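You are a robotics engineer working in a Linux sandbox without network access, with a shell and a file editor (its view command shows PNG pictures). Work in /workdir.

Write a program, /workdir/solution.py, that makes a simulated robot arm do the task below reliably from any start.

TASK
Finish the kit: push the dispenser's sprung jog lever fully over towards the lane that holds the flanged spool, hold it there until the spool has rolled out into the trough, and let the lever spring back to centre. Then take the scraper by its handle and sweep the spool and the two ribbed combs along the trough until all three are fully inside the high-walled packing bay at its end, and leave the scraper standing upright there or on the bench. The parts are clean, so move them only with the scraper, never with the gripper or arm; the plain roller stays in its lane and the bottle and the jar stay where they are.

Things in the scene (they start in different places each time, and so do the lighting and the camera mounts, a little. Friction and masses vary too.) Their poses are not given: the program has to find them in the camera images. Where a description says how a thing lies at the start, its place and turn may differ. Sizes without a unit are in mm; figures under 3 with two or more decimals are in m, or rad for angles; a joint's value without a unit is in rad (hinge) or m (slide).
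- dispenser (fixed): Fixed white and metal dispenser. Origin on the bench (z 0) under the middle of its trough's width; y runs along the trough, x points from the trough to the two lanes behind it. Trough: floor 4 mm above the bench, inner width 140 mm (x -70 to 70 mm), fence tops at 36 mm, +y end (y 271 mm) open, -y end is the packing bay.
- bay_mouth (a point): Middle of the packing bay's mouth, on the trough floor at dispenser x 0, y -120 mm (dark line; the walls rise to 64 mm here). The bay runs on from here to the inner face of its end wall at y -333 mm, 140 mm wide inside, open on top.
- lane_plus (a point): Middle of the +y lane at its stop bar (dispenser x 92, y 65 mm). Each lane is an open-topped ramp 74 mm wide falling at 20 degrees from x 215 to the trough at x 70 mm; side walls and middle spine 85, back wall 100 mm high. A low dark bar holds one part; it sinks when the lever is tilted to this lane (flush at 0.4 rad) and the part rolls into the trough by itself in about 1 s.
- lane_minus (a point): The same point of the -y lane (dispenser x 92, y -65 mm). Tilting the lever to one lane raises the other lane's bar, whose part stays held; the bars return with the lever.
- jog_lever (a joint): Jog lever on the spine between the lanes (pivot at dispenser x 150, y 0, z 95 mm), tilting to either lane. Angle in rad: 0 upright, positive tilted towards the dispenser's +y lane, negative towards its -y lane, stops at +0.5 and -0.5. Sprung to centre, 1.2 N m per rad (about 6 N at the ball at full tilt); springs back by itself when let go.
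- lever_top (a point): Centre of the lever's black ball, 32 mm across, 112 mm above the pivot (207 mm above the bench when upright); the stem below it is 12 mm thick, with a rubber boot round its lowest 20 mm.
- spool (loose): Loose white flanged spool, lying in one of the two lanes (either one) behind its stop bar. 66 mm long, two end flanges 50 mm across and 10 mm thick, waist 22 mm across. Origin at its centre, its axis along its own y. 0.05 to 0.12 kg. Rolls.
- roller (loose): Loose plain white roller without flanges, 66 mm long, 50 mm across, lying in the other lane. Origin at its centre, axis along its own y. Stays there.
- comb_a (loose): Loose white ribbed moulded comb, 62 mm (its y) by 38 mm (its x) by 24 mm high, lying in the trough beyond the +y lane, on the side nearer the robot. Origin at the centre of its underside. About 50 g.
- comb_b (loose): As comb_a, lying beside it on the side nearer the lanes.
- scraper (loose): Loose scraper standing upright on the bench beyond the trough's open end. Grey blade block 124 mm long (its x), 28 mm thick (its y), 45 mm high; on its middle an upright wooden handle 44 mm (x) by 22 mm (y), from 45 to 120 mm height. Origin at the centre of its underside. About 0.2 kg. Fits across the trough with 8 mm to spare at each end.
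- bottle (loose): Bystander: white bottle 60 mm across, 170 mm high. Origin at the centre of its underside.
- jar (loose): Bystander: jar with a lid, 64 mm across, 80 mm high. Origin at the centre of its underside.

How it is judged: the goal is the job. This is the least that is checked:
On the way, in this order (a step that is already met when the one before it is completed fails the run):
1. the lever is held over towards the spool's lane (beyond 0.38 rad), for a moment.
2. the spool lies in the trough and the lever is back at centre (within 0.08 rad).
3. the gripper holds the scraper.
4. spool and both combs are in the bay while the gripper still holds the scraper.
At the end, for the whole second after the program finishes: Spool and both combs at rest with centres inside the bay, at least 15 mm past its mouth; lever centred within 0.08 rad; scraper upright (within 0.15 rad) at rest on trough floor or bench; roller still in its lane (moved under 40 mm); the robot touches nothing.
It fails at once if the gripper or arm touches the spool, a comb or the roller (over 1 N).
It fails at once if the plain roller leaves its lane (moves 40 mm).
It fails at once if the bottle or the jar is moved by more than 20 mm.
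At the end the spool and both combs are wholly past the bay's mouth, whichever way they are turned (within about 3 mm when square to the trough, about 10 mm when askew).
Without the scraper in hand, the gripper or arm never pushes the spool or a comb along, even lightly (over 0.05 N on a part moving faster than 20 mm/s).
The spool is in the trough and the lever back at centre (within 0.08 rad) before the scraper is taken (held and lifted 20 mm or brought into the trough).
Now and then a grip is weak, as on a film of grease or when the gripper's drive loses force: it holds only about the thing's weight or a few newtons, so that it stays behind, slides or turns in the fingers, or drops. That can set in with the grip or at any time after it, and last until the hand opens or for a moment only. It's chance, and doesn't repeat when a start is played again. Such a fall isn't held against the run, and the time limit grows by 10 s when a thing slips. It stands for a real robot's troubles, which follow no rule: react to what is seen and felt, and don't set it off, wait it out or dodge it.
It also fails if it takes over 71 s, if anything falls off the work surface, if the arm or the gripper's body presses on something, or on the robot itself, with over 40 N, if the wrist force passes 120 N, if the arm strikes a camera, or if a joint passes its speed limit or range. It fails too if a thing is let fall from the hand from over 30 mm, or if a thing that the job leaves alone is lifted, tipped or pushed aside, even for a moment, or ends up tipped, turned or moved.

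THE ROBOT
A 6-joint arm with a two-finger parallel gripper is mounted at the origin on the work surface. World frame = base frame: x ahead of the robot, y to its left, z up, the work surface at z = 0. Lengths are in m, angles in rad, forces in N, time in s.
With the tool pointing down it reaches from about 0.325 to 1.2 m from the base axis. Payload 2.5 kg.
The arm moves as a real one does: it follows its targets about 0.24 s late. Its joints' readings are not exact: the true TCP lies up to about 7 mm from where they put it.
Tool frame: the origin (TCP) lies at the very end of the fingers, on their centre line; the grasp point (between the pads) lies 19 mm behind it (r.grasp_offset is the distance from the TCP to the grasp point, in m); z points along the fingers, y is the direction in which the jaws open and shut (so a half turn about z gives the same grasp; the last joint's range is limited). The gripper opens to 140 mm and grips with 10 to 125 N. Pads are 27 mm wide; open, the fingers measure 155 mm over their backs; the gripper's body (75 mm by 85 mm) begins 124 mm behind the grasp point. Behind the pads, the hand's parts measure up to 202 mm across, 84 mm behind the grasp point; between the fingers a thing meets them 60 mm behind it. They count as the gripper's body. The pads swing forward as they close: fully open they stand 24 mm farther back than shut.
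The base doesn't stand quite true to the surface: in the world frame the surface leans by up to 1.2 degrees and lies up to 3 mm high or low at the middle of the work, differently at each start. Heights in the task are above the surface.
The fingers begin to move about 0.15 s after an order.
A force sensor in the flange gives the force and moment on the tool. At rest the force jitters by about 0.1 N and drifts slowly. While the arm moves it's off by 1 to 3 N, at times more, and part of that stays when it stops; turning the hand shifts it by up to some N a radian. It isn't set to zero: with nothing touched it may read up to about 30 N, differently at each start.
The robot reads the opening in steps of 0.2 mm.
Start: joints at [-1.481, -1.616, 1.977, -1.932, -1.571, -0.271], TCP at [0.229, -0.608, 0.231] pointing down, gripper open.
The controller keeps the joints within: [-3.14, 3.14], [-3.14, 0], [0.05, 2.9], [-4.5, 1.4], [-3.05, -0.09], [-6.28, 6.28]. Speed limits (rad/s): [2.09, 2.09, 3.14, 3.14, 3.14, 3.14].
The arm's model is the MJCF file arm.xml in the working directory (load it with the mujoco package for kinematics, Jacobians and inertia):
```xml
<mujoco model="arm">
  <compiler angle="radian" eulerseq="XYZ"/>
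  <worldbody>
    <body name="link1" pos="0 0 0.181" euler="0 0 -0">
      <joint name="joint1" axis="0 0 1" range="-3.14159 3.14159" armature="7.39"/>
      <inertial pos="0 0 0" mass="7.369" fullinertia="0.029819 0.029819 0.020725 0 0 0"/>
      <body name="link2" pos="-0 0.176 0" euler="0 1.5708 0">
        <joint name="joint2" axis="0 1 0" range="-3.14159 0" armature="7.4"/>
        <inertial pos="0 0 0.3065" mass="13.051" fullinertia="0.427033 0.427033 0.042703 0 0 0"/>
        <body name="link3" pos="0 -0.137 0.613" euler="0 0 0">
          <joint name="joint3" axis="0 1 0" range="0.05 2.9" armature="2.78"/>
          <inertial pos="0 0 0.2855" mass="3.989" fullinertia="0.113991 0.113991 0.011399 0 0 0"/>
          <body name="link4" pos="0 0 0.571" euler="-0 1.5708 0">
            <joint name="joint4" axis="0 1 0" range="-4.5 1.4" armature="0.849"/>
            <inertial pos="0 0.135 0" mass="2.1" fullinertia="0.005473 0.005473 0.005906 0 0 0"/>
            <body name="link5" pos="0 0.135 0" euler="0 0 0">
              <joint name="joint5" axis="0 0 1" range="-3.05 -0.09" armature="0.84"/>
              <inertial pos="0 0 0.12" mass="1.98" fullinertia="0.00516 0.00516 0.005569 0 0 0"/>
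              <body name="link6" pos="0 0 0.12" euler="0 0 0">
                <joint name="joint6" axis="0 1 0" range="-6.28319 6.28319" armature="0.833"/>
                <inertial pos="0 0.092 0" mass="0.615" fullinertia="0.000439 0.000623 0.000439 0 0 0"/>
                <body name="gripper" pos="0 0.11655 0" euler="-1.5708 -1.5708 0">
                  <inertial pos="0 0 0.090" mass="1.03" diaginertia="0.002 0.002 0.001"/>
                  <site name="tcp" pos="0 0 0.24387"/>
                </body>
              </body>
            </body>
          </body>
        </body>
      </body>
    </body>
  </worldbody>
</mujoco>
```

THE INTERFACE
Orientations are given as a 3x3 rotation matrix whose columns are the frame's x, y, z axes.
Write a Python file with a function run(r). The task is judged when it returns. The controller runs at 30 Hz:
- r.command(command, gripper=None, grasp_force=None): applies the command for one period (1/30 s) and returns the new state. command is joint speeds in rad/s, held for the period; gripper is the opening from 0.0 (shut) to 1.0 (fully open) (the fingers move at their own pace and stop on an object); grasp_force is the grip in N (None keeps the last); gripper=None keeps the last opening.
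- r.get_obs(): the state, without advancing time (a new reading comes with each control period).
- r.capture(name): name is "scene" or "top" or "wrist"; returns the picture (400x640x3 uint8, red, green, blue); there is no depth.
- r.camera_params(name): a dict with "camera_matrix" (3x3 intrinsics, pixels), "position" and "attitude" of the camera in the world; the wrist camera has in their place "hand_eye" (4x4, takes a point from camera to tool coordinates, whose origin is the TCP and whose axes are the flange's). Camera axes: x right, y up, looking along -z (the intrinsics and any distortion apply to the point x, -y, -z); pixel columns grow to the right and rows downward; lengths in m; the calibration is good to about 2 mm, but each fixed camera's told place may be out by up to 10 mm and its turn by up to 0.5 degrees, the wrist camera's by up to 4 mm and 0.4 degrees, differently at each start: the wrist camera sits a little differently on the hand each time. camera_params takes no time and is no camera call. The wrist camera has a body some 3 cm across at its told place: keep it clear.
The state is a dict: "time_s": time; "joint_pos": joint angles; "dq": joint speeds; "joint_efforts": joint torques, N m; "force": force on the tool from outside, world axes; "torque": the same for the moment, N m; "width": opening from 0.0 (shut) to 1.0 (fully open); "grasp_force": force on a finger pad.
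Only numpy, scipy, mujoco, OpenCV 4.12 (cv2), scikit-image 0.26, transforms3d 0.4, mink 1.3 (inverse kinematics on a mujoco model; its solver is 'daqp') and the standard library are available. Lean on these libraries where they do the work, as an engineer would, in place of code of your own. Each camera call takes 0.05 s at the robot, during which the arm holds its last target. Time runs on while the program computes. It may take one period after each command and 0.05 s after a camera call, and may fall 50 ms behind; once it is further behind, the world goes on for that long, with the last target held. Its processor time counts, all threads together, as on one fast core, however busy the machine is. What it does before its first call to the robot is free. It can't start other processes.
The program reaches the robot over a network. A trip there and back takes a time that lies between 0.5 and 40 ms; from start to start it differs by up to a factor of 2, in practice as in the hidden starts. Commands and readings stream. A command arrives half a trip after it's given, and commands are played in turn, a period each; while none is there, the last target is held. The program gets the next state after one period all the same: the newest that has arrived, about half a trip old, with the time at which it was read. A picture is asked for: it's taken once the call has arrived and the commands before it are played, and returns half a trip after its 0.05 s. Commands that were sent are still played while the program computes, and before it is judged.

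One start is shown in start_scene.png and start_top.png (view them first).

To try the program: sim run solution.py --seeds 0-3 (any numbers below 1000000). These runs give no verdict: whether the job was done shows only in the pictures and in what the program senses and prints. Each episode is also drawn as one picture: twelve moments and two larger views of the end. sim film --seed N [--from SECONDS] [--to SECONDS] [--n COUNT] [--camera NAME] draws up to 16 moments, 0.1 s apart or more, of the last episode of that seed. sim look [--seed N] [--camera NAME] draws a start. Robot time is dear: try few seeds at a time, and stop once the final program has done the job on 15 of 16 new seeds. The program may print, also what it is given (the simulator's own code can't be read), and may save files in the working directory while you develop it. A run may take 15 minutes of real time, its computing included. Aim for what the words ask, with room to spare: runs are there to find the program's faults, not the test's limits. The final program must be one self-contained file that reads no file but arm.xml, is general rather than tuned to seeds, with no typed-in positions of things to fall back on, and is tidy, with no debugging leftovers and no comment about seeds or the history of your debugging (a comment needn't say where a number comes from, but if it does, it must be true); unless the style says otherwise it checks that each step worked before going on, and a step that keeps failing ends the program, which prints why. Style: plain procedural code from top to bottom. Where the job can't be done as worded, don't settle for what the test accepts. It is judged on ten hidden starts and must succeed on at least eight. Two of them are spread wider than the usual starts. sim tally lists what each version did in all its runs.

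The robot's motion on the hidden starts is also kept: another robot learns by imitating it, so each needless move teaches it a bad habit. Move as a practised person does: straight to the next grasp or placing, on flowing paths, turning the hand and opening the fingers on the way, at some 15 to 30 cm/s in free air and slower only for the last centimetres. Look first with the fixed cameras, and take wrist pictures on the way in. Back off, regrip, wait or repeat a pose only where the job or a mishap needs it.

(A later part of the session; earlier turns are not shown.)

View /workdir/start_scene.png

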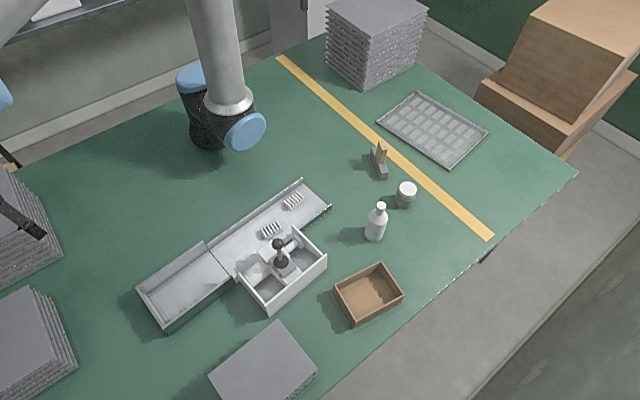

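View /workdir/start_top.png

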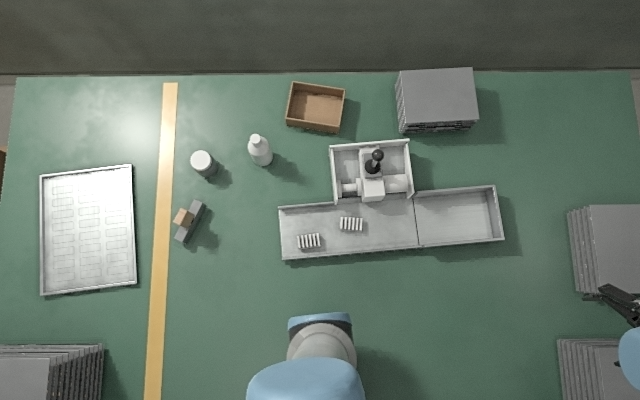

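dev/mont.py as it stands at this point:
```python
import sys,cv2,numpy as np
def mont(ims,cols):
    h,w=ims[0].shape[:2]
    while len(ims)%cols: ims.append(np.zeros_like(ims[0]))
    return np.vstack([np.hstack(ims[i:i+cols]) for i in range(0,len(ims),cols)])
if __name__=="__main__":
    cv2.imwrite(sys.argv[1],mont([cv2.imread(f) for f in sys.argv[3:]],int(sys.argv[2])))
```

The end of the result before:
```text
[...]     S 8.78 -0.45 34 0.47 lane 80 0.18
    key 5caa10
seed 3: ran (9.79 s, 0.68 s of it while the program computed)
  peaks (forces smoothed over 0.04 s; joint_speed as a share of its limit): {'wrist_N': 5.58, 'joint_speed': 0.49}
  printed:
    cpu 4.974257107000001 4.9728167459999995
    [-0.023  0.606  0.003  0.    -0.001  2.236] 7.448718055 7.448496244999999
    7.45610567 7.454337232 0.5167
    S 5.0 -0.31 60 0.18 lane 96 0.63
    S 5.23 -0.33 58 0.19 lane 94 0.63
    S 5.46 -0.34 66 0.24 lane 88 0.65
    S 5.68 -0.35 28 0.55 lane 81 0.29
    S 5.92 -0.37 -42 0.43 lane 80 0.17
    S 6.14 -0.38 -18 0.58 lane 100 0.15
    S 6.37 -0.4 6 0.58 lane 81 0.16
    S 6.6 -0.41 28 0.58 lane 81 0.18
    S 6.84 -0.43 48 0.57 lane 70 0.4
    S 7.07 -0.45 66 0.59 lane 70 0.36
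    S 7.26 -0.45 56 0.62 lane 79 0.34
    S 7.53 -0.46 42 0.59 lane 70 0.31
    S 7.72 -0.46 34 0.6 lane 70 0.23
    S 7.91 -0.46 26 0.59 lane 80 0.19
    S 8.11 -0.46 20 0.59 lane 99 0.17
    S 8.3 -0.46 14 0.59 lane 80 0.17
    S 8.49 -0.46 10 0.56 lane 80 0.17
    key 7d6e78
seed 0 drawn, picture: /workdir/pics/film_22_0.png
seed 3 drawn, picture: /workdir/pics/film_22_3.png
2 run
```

```bash
cd /workdir; export OMP_NUM_THREADS=1 OPENBLAS_NUM_THREADS=1; cat > dev/mock.py <<'E'
import numpy as np,mujoco,sys,cv2
from multiprocessing import Pool
B=np.array([[(-76,-339,-20),(76,274,4)],[(-76,-120,0),(-70,271,36)],[(70,108,0),(76,271,36)],[(-76,-339,0),(-70,-120,64)],[(70,-339,0),(76,-120,64)],[(-76,-339,0),(76,-333,64)],[(70,102,0),(215,108,85)],[(70,-108,0),(215,-102,85)],[(70,-28,0),(215,28,85)],[(70,-120,0),(76,-108,36)],[(88,-102,0),(96,102,26)]])/1000
def box(b): return f'<geom type="box" pos="{" ".join(map(str,b.mean(0)))}" size="{" ".join(map(str,(b[1]-b[0])/2))}"/>'
class M:
  def __init__(s,seed,xr):
    g=np.random.default_rng(seed);s.side=g.choice([-1,1]);s.mu=mu=g.uniform(.3,.9)
    s.m=m=mujoco.MjModel.from_xml_string(f'''<mujoco><option timestep=".002" cone="elliptic" impratio="5" integrator="implicitfast"/><default><geom friction="{mu} .002 .00012" solref=".006 1"/></default><worldbody>{"".join(map(box,B))}
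    <geom type="box" size=".05 .102 .005" euler="0 -20 0" pos="{.07+.05*.9397+.005*.342} 0 {.004+.05*.342-.005*.9397}"/>
    <body><joint type="slide" axis="1 0 0" armature="3"/><joint type="slide" axis="0 1 0" armature="3"/><joint type="slide" axis="0 0 1" armature="3"/><joint axis="0 0 1" armature=".02"/><geom type="box" size=".062 .014 .0225" pos="0 0 .0225" mass=".2"/></body>
    <body><freejoint/>{"".join(f'<geom type="cylinder" condim="6" size="{r} {h}" pos="0 {y} 0" euler="90 0 0" mass=".028"/>' for r,h,y in((.025,.005,.028),(.025,.005,-.028),(.011,.023,0)))}</body>
    {'<body><freejoint/><geom type="box" size=".019 .031 .012" mass=".05"/></body>'*2}</worldbody></mujoco>''')
    m.jnt_stiffness[:4]=[8000,5000,15000,60];m.dof_damping[:4]=[300,250,400,2]
    s.d=d=mujoco.MjData(m);s.p=np.array([0,.3,.008,0]);s.f1=s.p.copy();s.f2=s.p.copy();s.peak=0;s.top=0
    Q=lambda a:[np.cos(a/2),0,0,np.sin(a/2)]
    while 1:
      d.qpos[:]=np.r_[s.p,g.uniform(*xr),s.side*.065+g.uniform(-.003,.003),.0292,Q(g.normal(0,.06)),g.uniform(-.04,.04),g.uniform(.08,.18),.0162,Q(g.uniform(-.7,.7)),g.uniform(-.04,.04),g.uniform(.17,.225),.0162,Q(g.uniform(-.6,.6))]
      mujoco.mj_forward(m,d)
      if d.ncon==0:break
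    s.x0=d.qpos[4]
  def F(s): return (s.m.jnt_stiffness[:3]*(s.f2-s.d.qpos[:4])[:3]-s.m.dof_damping[:3]*s.d.qvel[:3])-[0,0,2]
  def tick(s):
    for _ in range(17):
      s.f1+=(s.p-s.f1)*.02;s.f2+=(s.f1-s.f2)*.02;s.m.qpos_spring[:4]=s.f2;mujoco.mj_step(s.m,s.d)
    s.peak=max(s.peak,np.linalg.norm(s.F()));s.top=max(s.top,s.d.qpos[6])
  def go(s,e,v=.14,lim=12):
    e=np.array(e);n=max(1,int(max(np.linalg.norm((e-s.p)[:3]),abs(e[3]-s.p[3])*.1)/v*30))
    for p in list(np.linspace(s.p,e,n+1)[1:])+[e]*(12 if e[1]<-.12 else 2):
      s.p=p;s.tick()
      if np.linalg.norm(s.F())>lim: s.p=s.d.qpos[:4].copy();s.p[2]=.008;return False
    return True
  def ok(s): return all(s.d.qpos[i]<-.135 for i in(5,12,19))
  def draw(s):
    im=np.full((200,480,3),255,np.uint8);f=lambda p:np.int32(np.c_[(p[:,1]+.345)*1000,(p[:,0]+.085)*1000])
    C=np.array([[a,b,c] for a in(-1,1) for b in(-1,1) for c in(-1,1)]);t=np.linspace(0,6.28,20)
    for i in range(1,s.m.ngeom):
      z=s.m.geom_size[i];P=C*z if s.m.geom_type[i]==6 else np.vstack([np.c_[z[0]*np.cos(t),z[0]*np.sin(t),t*0+k*z[1]] for k in(-1,1)])
      if i!=11:cv2.polylines(im,[cv2.convexHull(f(P@s.d.geom_xmat[i].reshape(3,3).T+s.d.geom_xpos[i]))],True,(0,0,0) if i<12 else (255,0,0) if i==12 else (0,0,255) if i<16 else(0,140,0),1)
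    cv2.putText(im,f'mu{s.mu:.2f} s{s.side} x{s.x0*1e3:.0f} z{s.d.qpos[6]*1e3:.0f}',(5,190),0,.5,(0,0,0));return im
def trial(a):
  seed,xr,pl=a;s=M(seed,xr)
  s.go([0,.29,.008,pl]);ok=s.go([0,-.07,.008,pl]) and s.go([0,-.122,.008,0],.08)
  return ok and s.ok(),s.side,s.peak,s.top,s.draw()
if __name__=='__main__':
 from mont import mont
 with Pool(4) as P:
  ims=[]
  for xr in((-.045,-.015),(-.015,.015),(.015,.035),(.035,.045),(.046,.064)):
    for pl in(0,-.12,-.25,-.45):
      R=P.map(trial,[(i,xr,pl) for i in range(80)])
      print(xr,pl,'jam',[f"{sum(not r[0] for r in R if r[1]==k)}/{sum(r[1]==k for r in R)}" for k in(-1,1)],round(max(r[2] for r in R)),round(max(r[3] for r in R),3),flush=True)
      if pl==0 and xr[0]<.04: ims+=[r[4] for r in R if not r[0]][:8]
  cv2.imwrite('dev/m.png',mont(ims,4))
E
time python dev/mock.py
```

View /workdir/dev/m.png

```text
(-0.045, -0.015) 0 jam ['2/33', '9/47'] 34 0.031
(-0.045, -0.015) -0.12 jam ['1/33', '10/47'] 42 0.03
(-0.045, -0.015) -0.25 jam ['1/33', '3/47'] 21 0.03
(-0.045, -0.015) -0.45 jam ['1/33', '13/47'] 29 0.03
(-0.015, 0.015) 0 jam ['1/33', '17/47'] 36 0.03
(-0.015, 0.015) -0.12 jam ['1/33', '7/47'] 41 0.03
(-0.015, 0.015) -0.25 jam ['0/33', '4/47'] 40 0.03
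(-0.015, 0.015) -0.45 jam ['6/33', '12/47'] 37 0.03
(0.015, 0.035) 0 jam ['2/33', '13/47'] 45 0.031
(0.015, 0.035) -0.12 jam ['2/33', '15/47'] 38 0.03
(0.015, 0.035) -0.25 jam ['6/33', '12/47'] 39 0.03
(0.015, 0.035) -0.45 jam ['14/33', '25/47'] 39 0.03
(0.035, 0.045) 0 jam ['6/33', '22/47'] 48 0.03
(0.035, 0.045) -0.12 jam ['7/33', '27/47'] 38 0.03
(0.035, 0.045) -0.25 jam ['11/33', '32/47'] 42 0.03
(0.035, 0.045) -0.45 jam ['18/33', '34/47'] 44 0.034
(0.046, 0.064) 0 jam ['31/33', '46/47'] 44 0.03
(0.046, 0.064) -0.12 jam ['30/33', '45/47'] 47 0.03
(0.046, 0.064) -0.25 jam ['32/33', '45/47'] 45 0.03
(0.046, 0.064) -0.45 jam ['33/33', '46/47'] 49 0.03

real	1m20.760s
user	4m28.907s
sys	0m2.806s
```

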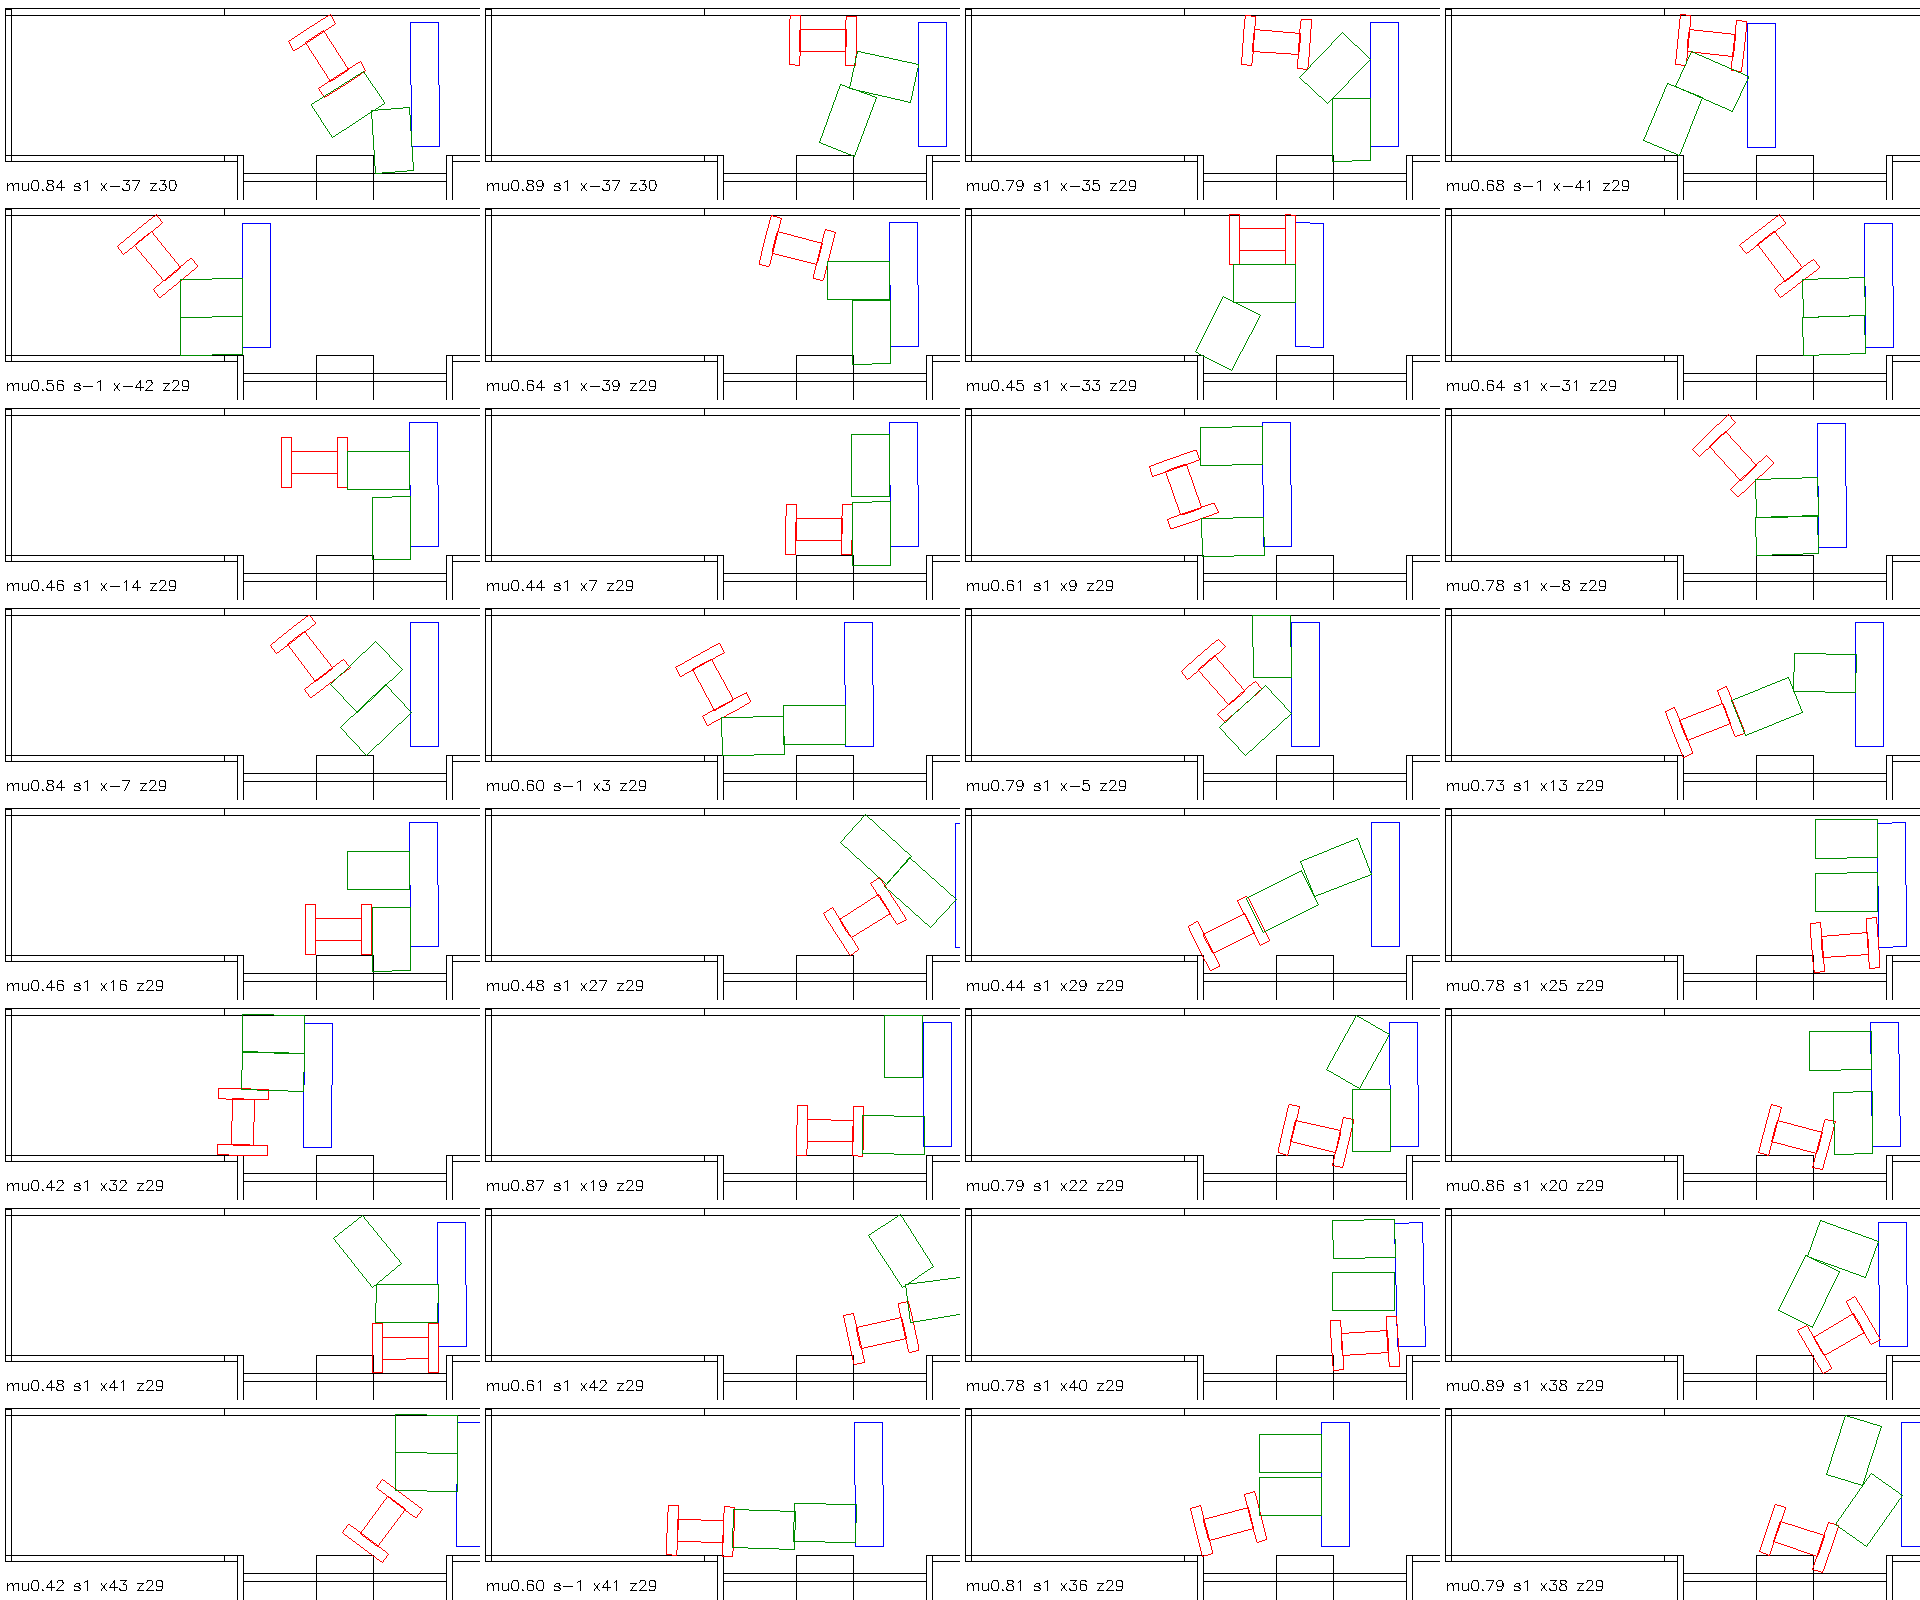

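```bash
cd /workdir; export OMP_NUM_THREADS=1 OPENBLAS_NUM_THREADS=1; python - <<'E'
s=open('dev/mock.py').read()
s=s.replace("[(70,-120,0),(76,-108,36)],","").replace("i!=11","i!=10").replace("i<12","i<11").replace("i==12","i==11").replace("i<16","i<15")
s=s.replace("g.uniform(.3,.9)","g.uniform(.22,.55)").replace('pos="0 0 .0225" mass=".2"','pos="0 0 .0225" mass=".2" friction="{g.uniform(.3,1)} .002 .00012"')
s=s.replace("g.uniform(-.04,.04),g.uniform(.08,.18),.0162,Q(g.uniform(-.7,.7)),g.uniform(-.04,.04),g.uniform(.17,.225),.0162,Q(g.uniform(-.6,.6))","g.uniform(-.038,.035),g.uniform(.035,.15),.0162,Q(g.normal(0,.35)),g.uniform(-.038,.035),g.uniform(.14,.22),.0162,Q(g.normal(0,.3))")
s=s.replace("      mujoco.mj_forward(m,d)\n","      if s.side>0: d.qpos[4]=.064;d.qpos[7:11]=Q(0)\n      mujoco.mj_forward(m,d)\n")
s=s.replace("    s.x0=d.qpos[4]","""    if s.side>0:
      d.qvel[4]=-.38;d.qvel[8]=-.38/.025
      for _ in range(45): s.tick()
    s.x0=d.qpos[4]""")
open('dev/mock.py','w').write(s)
E
cat > dev/mock2.py <<'E'
from mock import *
from mont import mont
def roll(s,to=.015):
  x,y=s.d.qpos[4:6];p=s.p.copy()
  s.go([p[0],p[1],.062,0],.3,99);s.go([x-.01,y,.062,0],.3,99) if 0 else (s.go([0,y,.062,0],.3,99),[s.tick() for _ in range(9)],s.go([x-.02,y,.062,0],.3,99))
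  s.go([x-.02,y,.0535,0],.03,99);[s.tick() for _ in range(12)];s.go([x-.02-2*(x-to),y,.0535,0],.08,99);[s.tick() for _ in range(9)]
  s.go([s.p[0],y,.062,0],.1,99);[s.tick() for _ in range(5)];s.go([0,y+.02,.062,0],.2,99)
def back(s,y,z): s.go([0,s.p[1]+.01,.062,0],.2,99);s.go([0,y,.062,0],.3,99);[s.tick() for _ in range(9)];s.go([0,y,z,0],.2,99);[s.tick() for _ in range(6)]
def sweep(s,pl,z=.008,end=-.122):
  if s.p[1]>-.06:
    if not(s.go([0,s.p[1]-.01,z,pl]) and s.go([0,-.07,z,pl])):return False
  return s.go([0,end,z,0],.08)
def trial(a):
  seed,mode,pl=a;s=M(seed,(-.02,.064));rolled=s.x0>.04
  if rolled: roll(s);back(s,.3,.008)
  x1=s.d.qpos[4]
  if mode==2:
    back(s,s.d.qpos[5]+.07,.033);sweep(s,pl,.033,-.2);back(s,.3,.008)
  ok=sweep(s,pl) and s.ok()
  return ok,(int(s.side),bool(rolled)),x1,s.draw()
if __name__=='__main__':
 with Pool(4) as P:
  for mode,pl in((1,0),(1,-.12),(1,-.2),(1,-.3),(2,0),(2,-.15)):
      R=P.map(trial,[(i,mode,pl) for i in range(300)])
      print(mode,pl,'jam',{k:f"{sum(not r[0] for r in R if r[1]==k)}/{sum(r[1]==k for r in R)}" for k in sorted({r[1] for r in R})},sum(r[2]>.044 for r in R),flush=True)
      if (mode,pl)==(1,-.2):cv2.imwrite('dev/m.png',mont([r[3] for r in R if not r[0]][:32],4))
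E
time python dev/mock2.py
```

View /workdir/dev/m.png

```text
Still running in the background as job /tmp/bash_jobs.1000/8dc5306b0438 (pid 13552).
```

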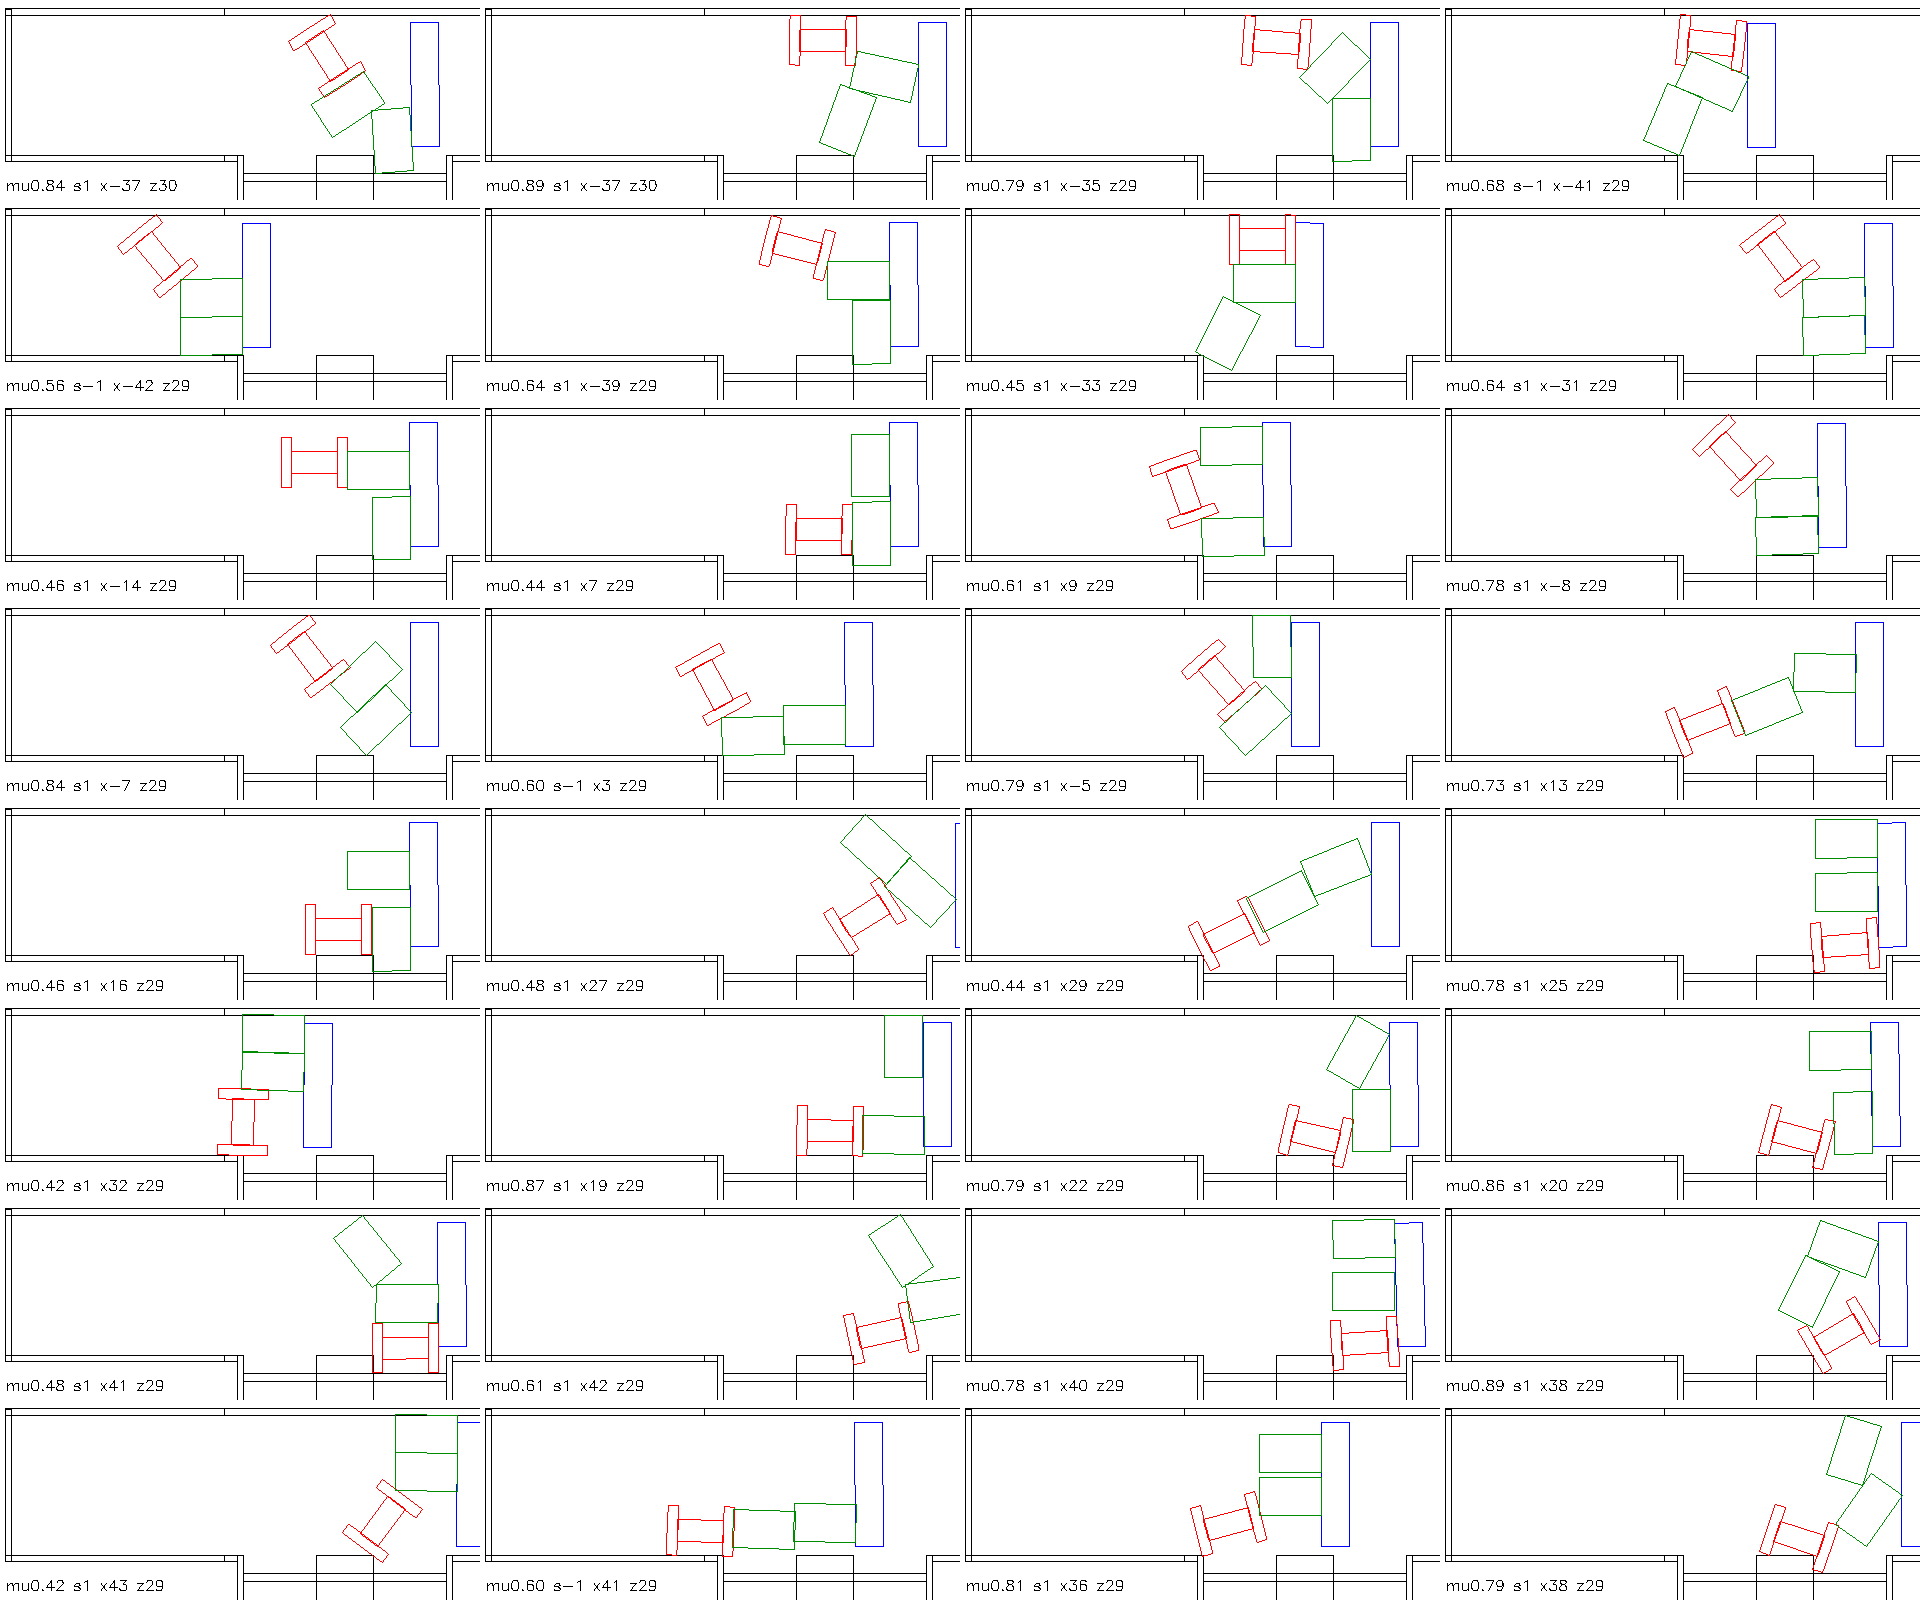

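```bash
cd /workdir; kill -- -$(cat /tmp/bash_jobs.1000/8dc5306b0438/pid); export OMP_NUM_THREADS=1 OPENBLAS_NUM_THREADS=1; sed -i 's/d.qpos\[4\]=.064/d.qpos[4]=.061/; s/(88,-102,0),(96,102,26)/(89,-102,0),(95,102,24)/' dev/mock.py; time timeout 900 python dev/mock2.py
```

View /workdir/dev/m.png

```text
1 0 jam {(-1, False): '10/97', (-1, True): '29/38', (1, False): '29/154', (1, True): '7/11'} 38
1 -0.12 jam {(-1, False): '6/97', (-1, True): '33/38', (1, False): '25/154', (1, True): '8/11'} 38
1 -0.2 jam {(-1, False): '12/97', (-1, True): '31/38', (1, False): '18/154', (1, True): '7/11'} 38
1 -0.3 jam {(-1, False): '18/97', (-1, True): '33/38', (1, False): '22/154', (1, True): '8/11'} 38
2 0 jam {(-1, False): '1/97', (-1, True): '20/38', (1, False): '0/154', (1, True): '5/11'} 38
2 -0.15 jam {(-1, False): '0/97', (-1, True): '28/38', (1, False): '0/154', (1, True): '5/11'} 38

real	2m9.409s
user	7m57.888s
sys	0m12.988s
```

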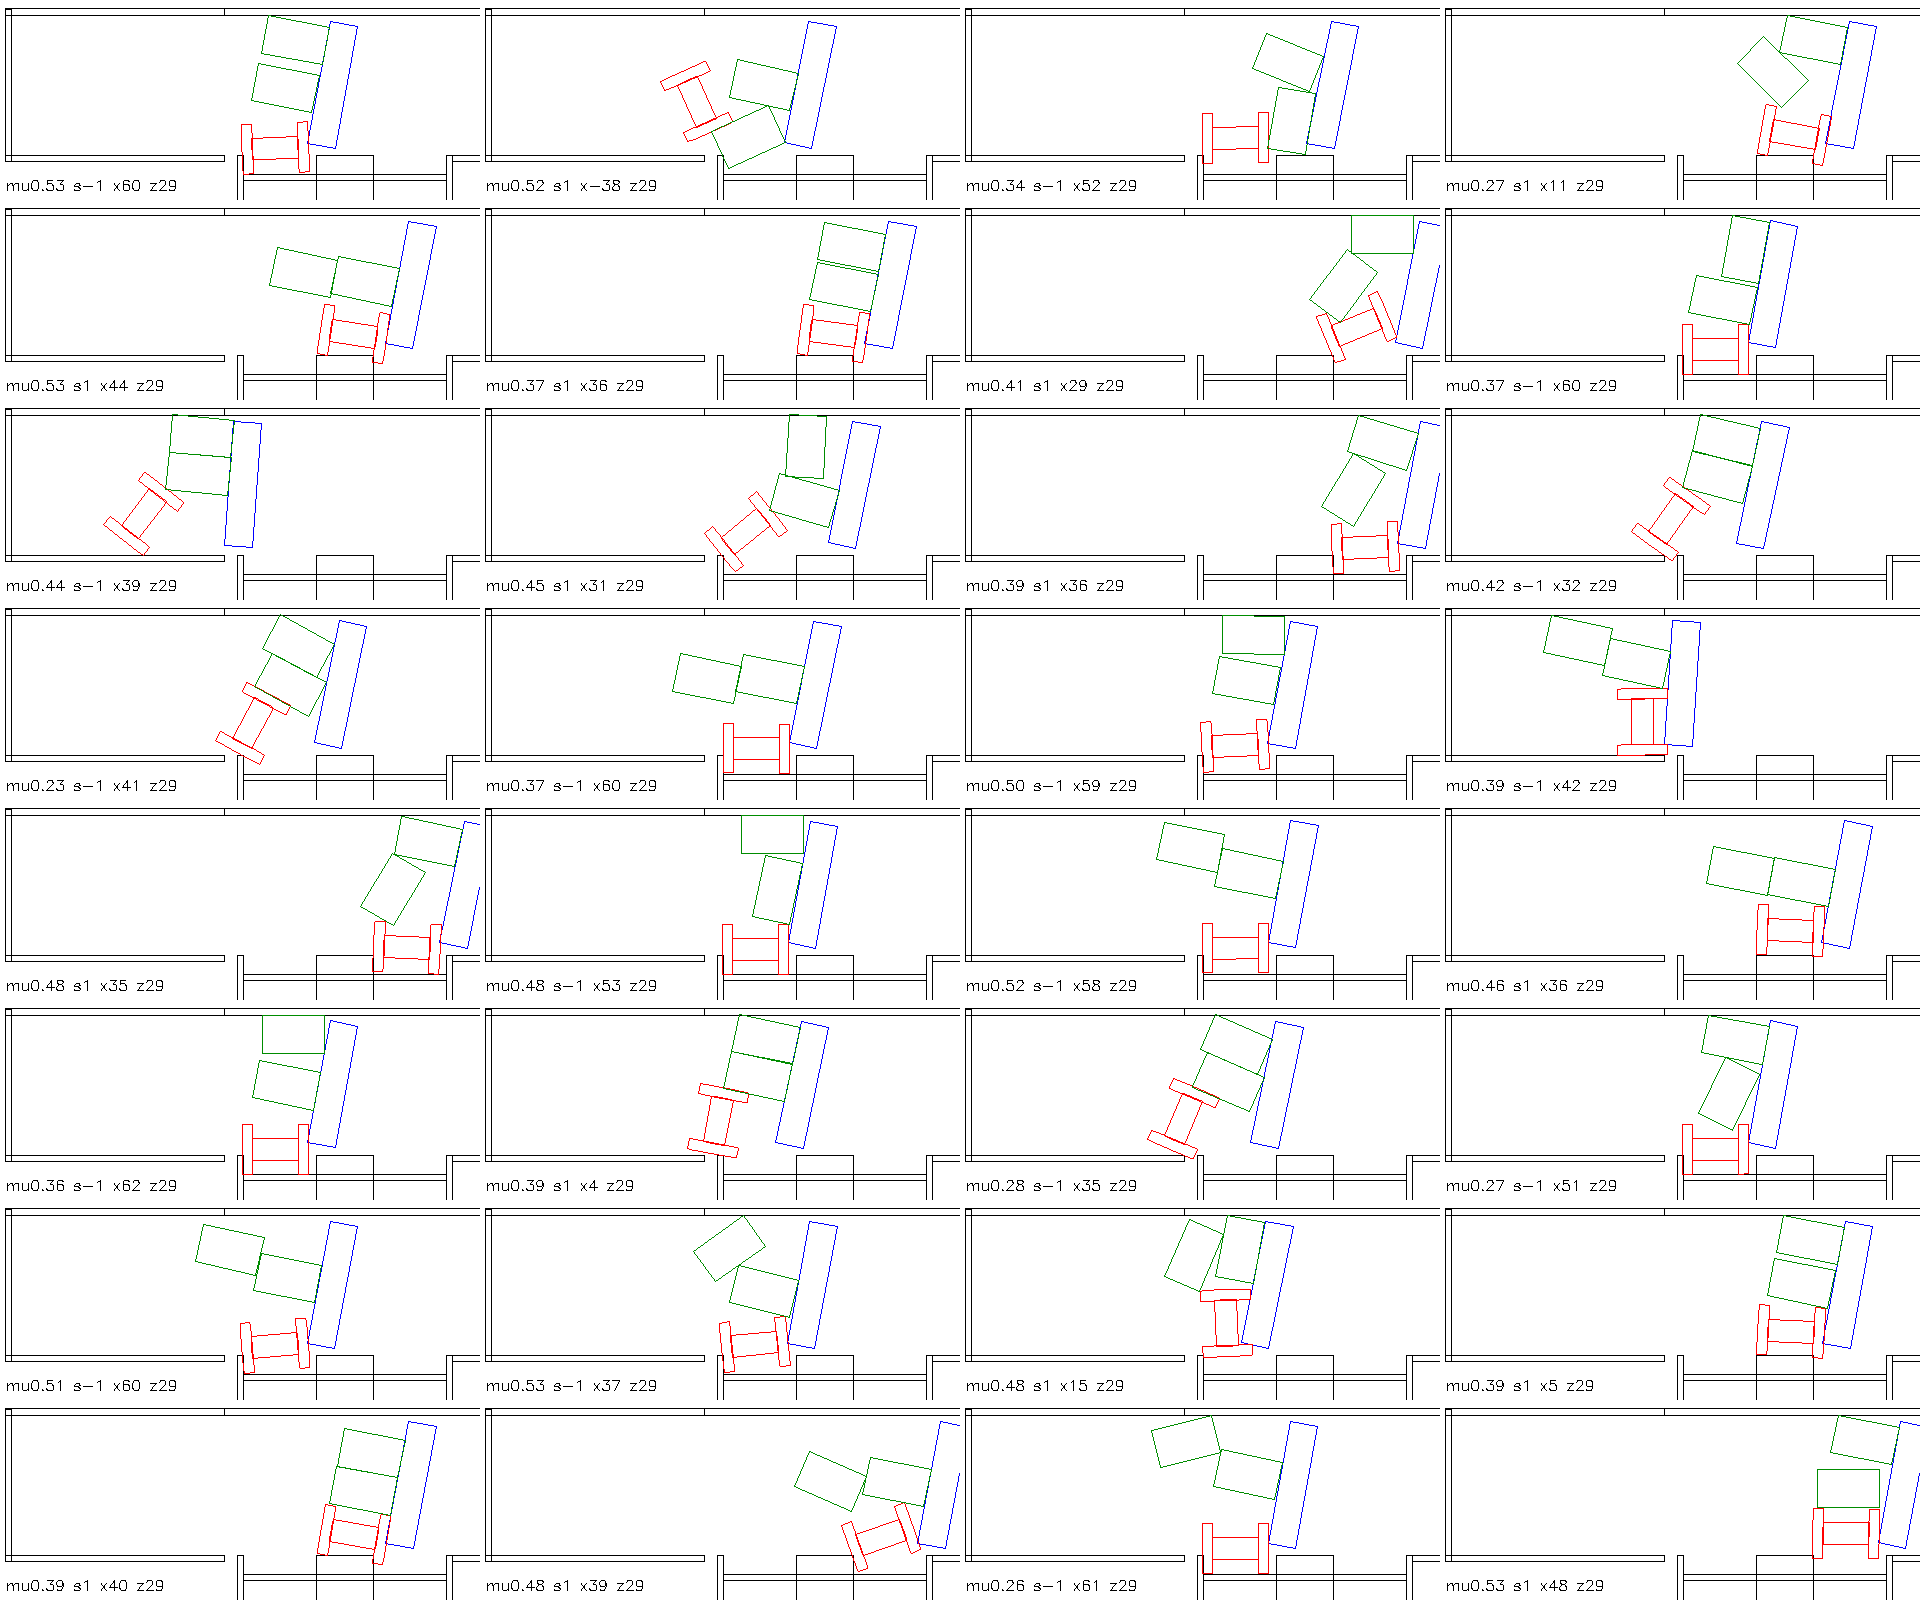

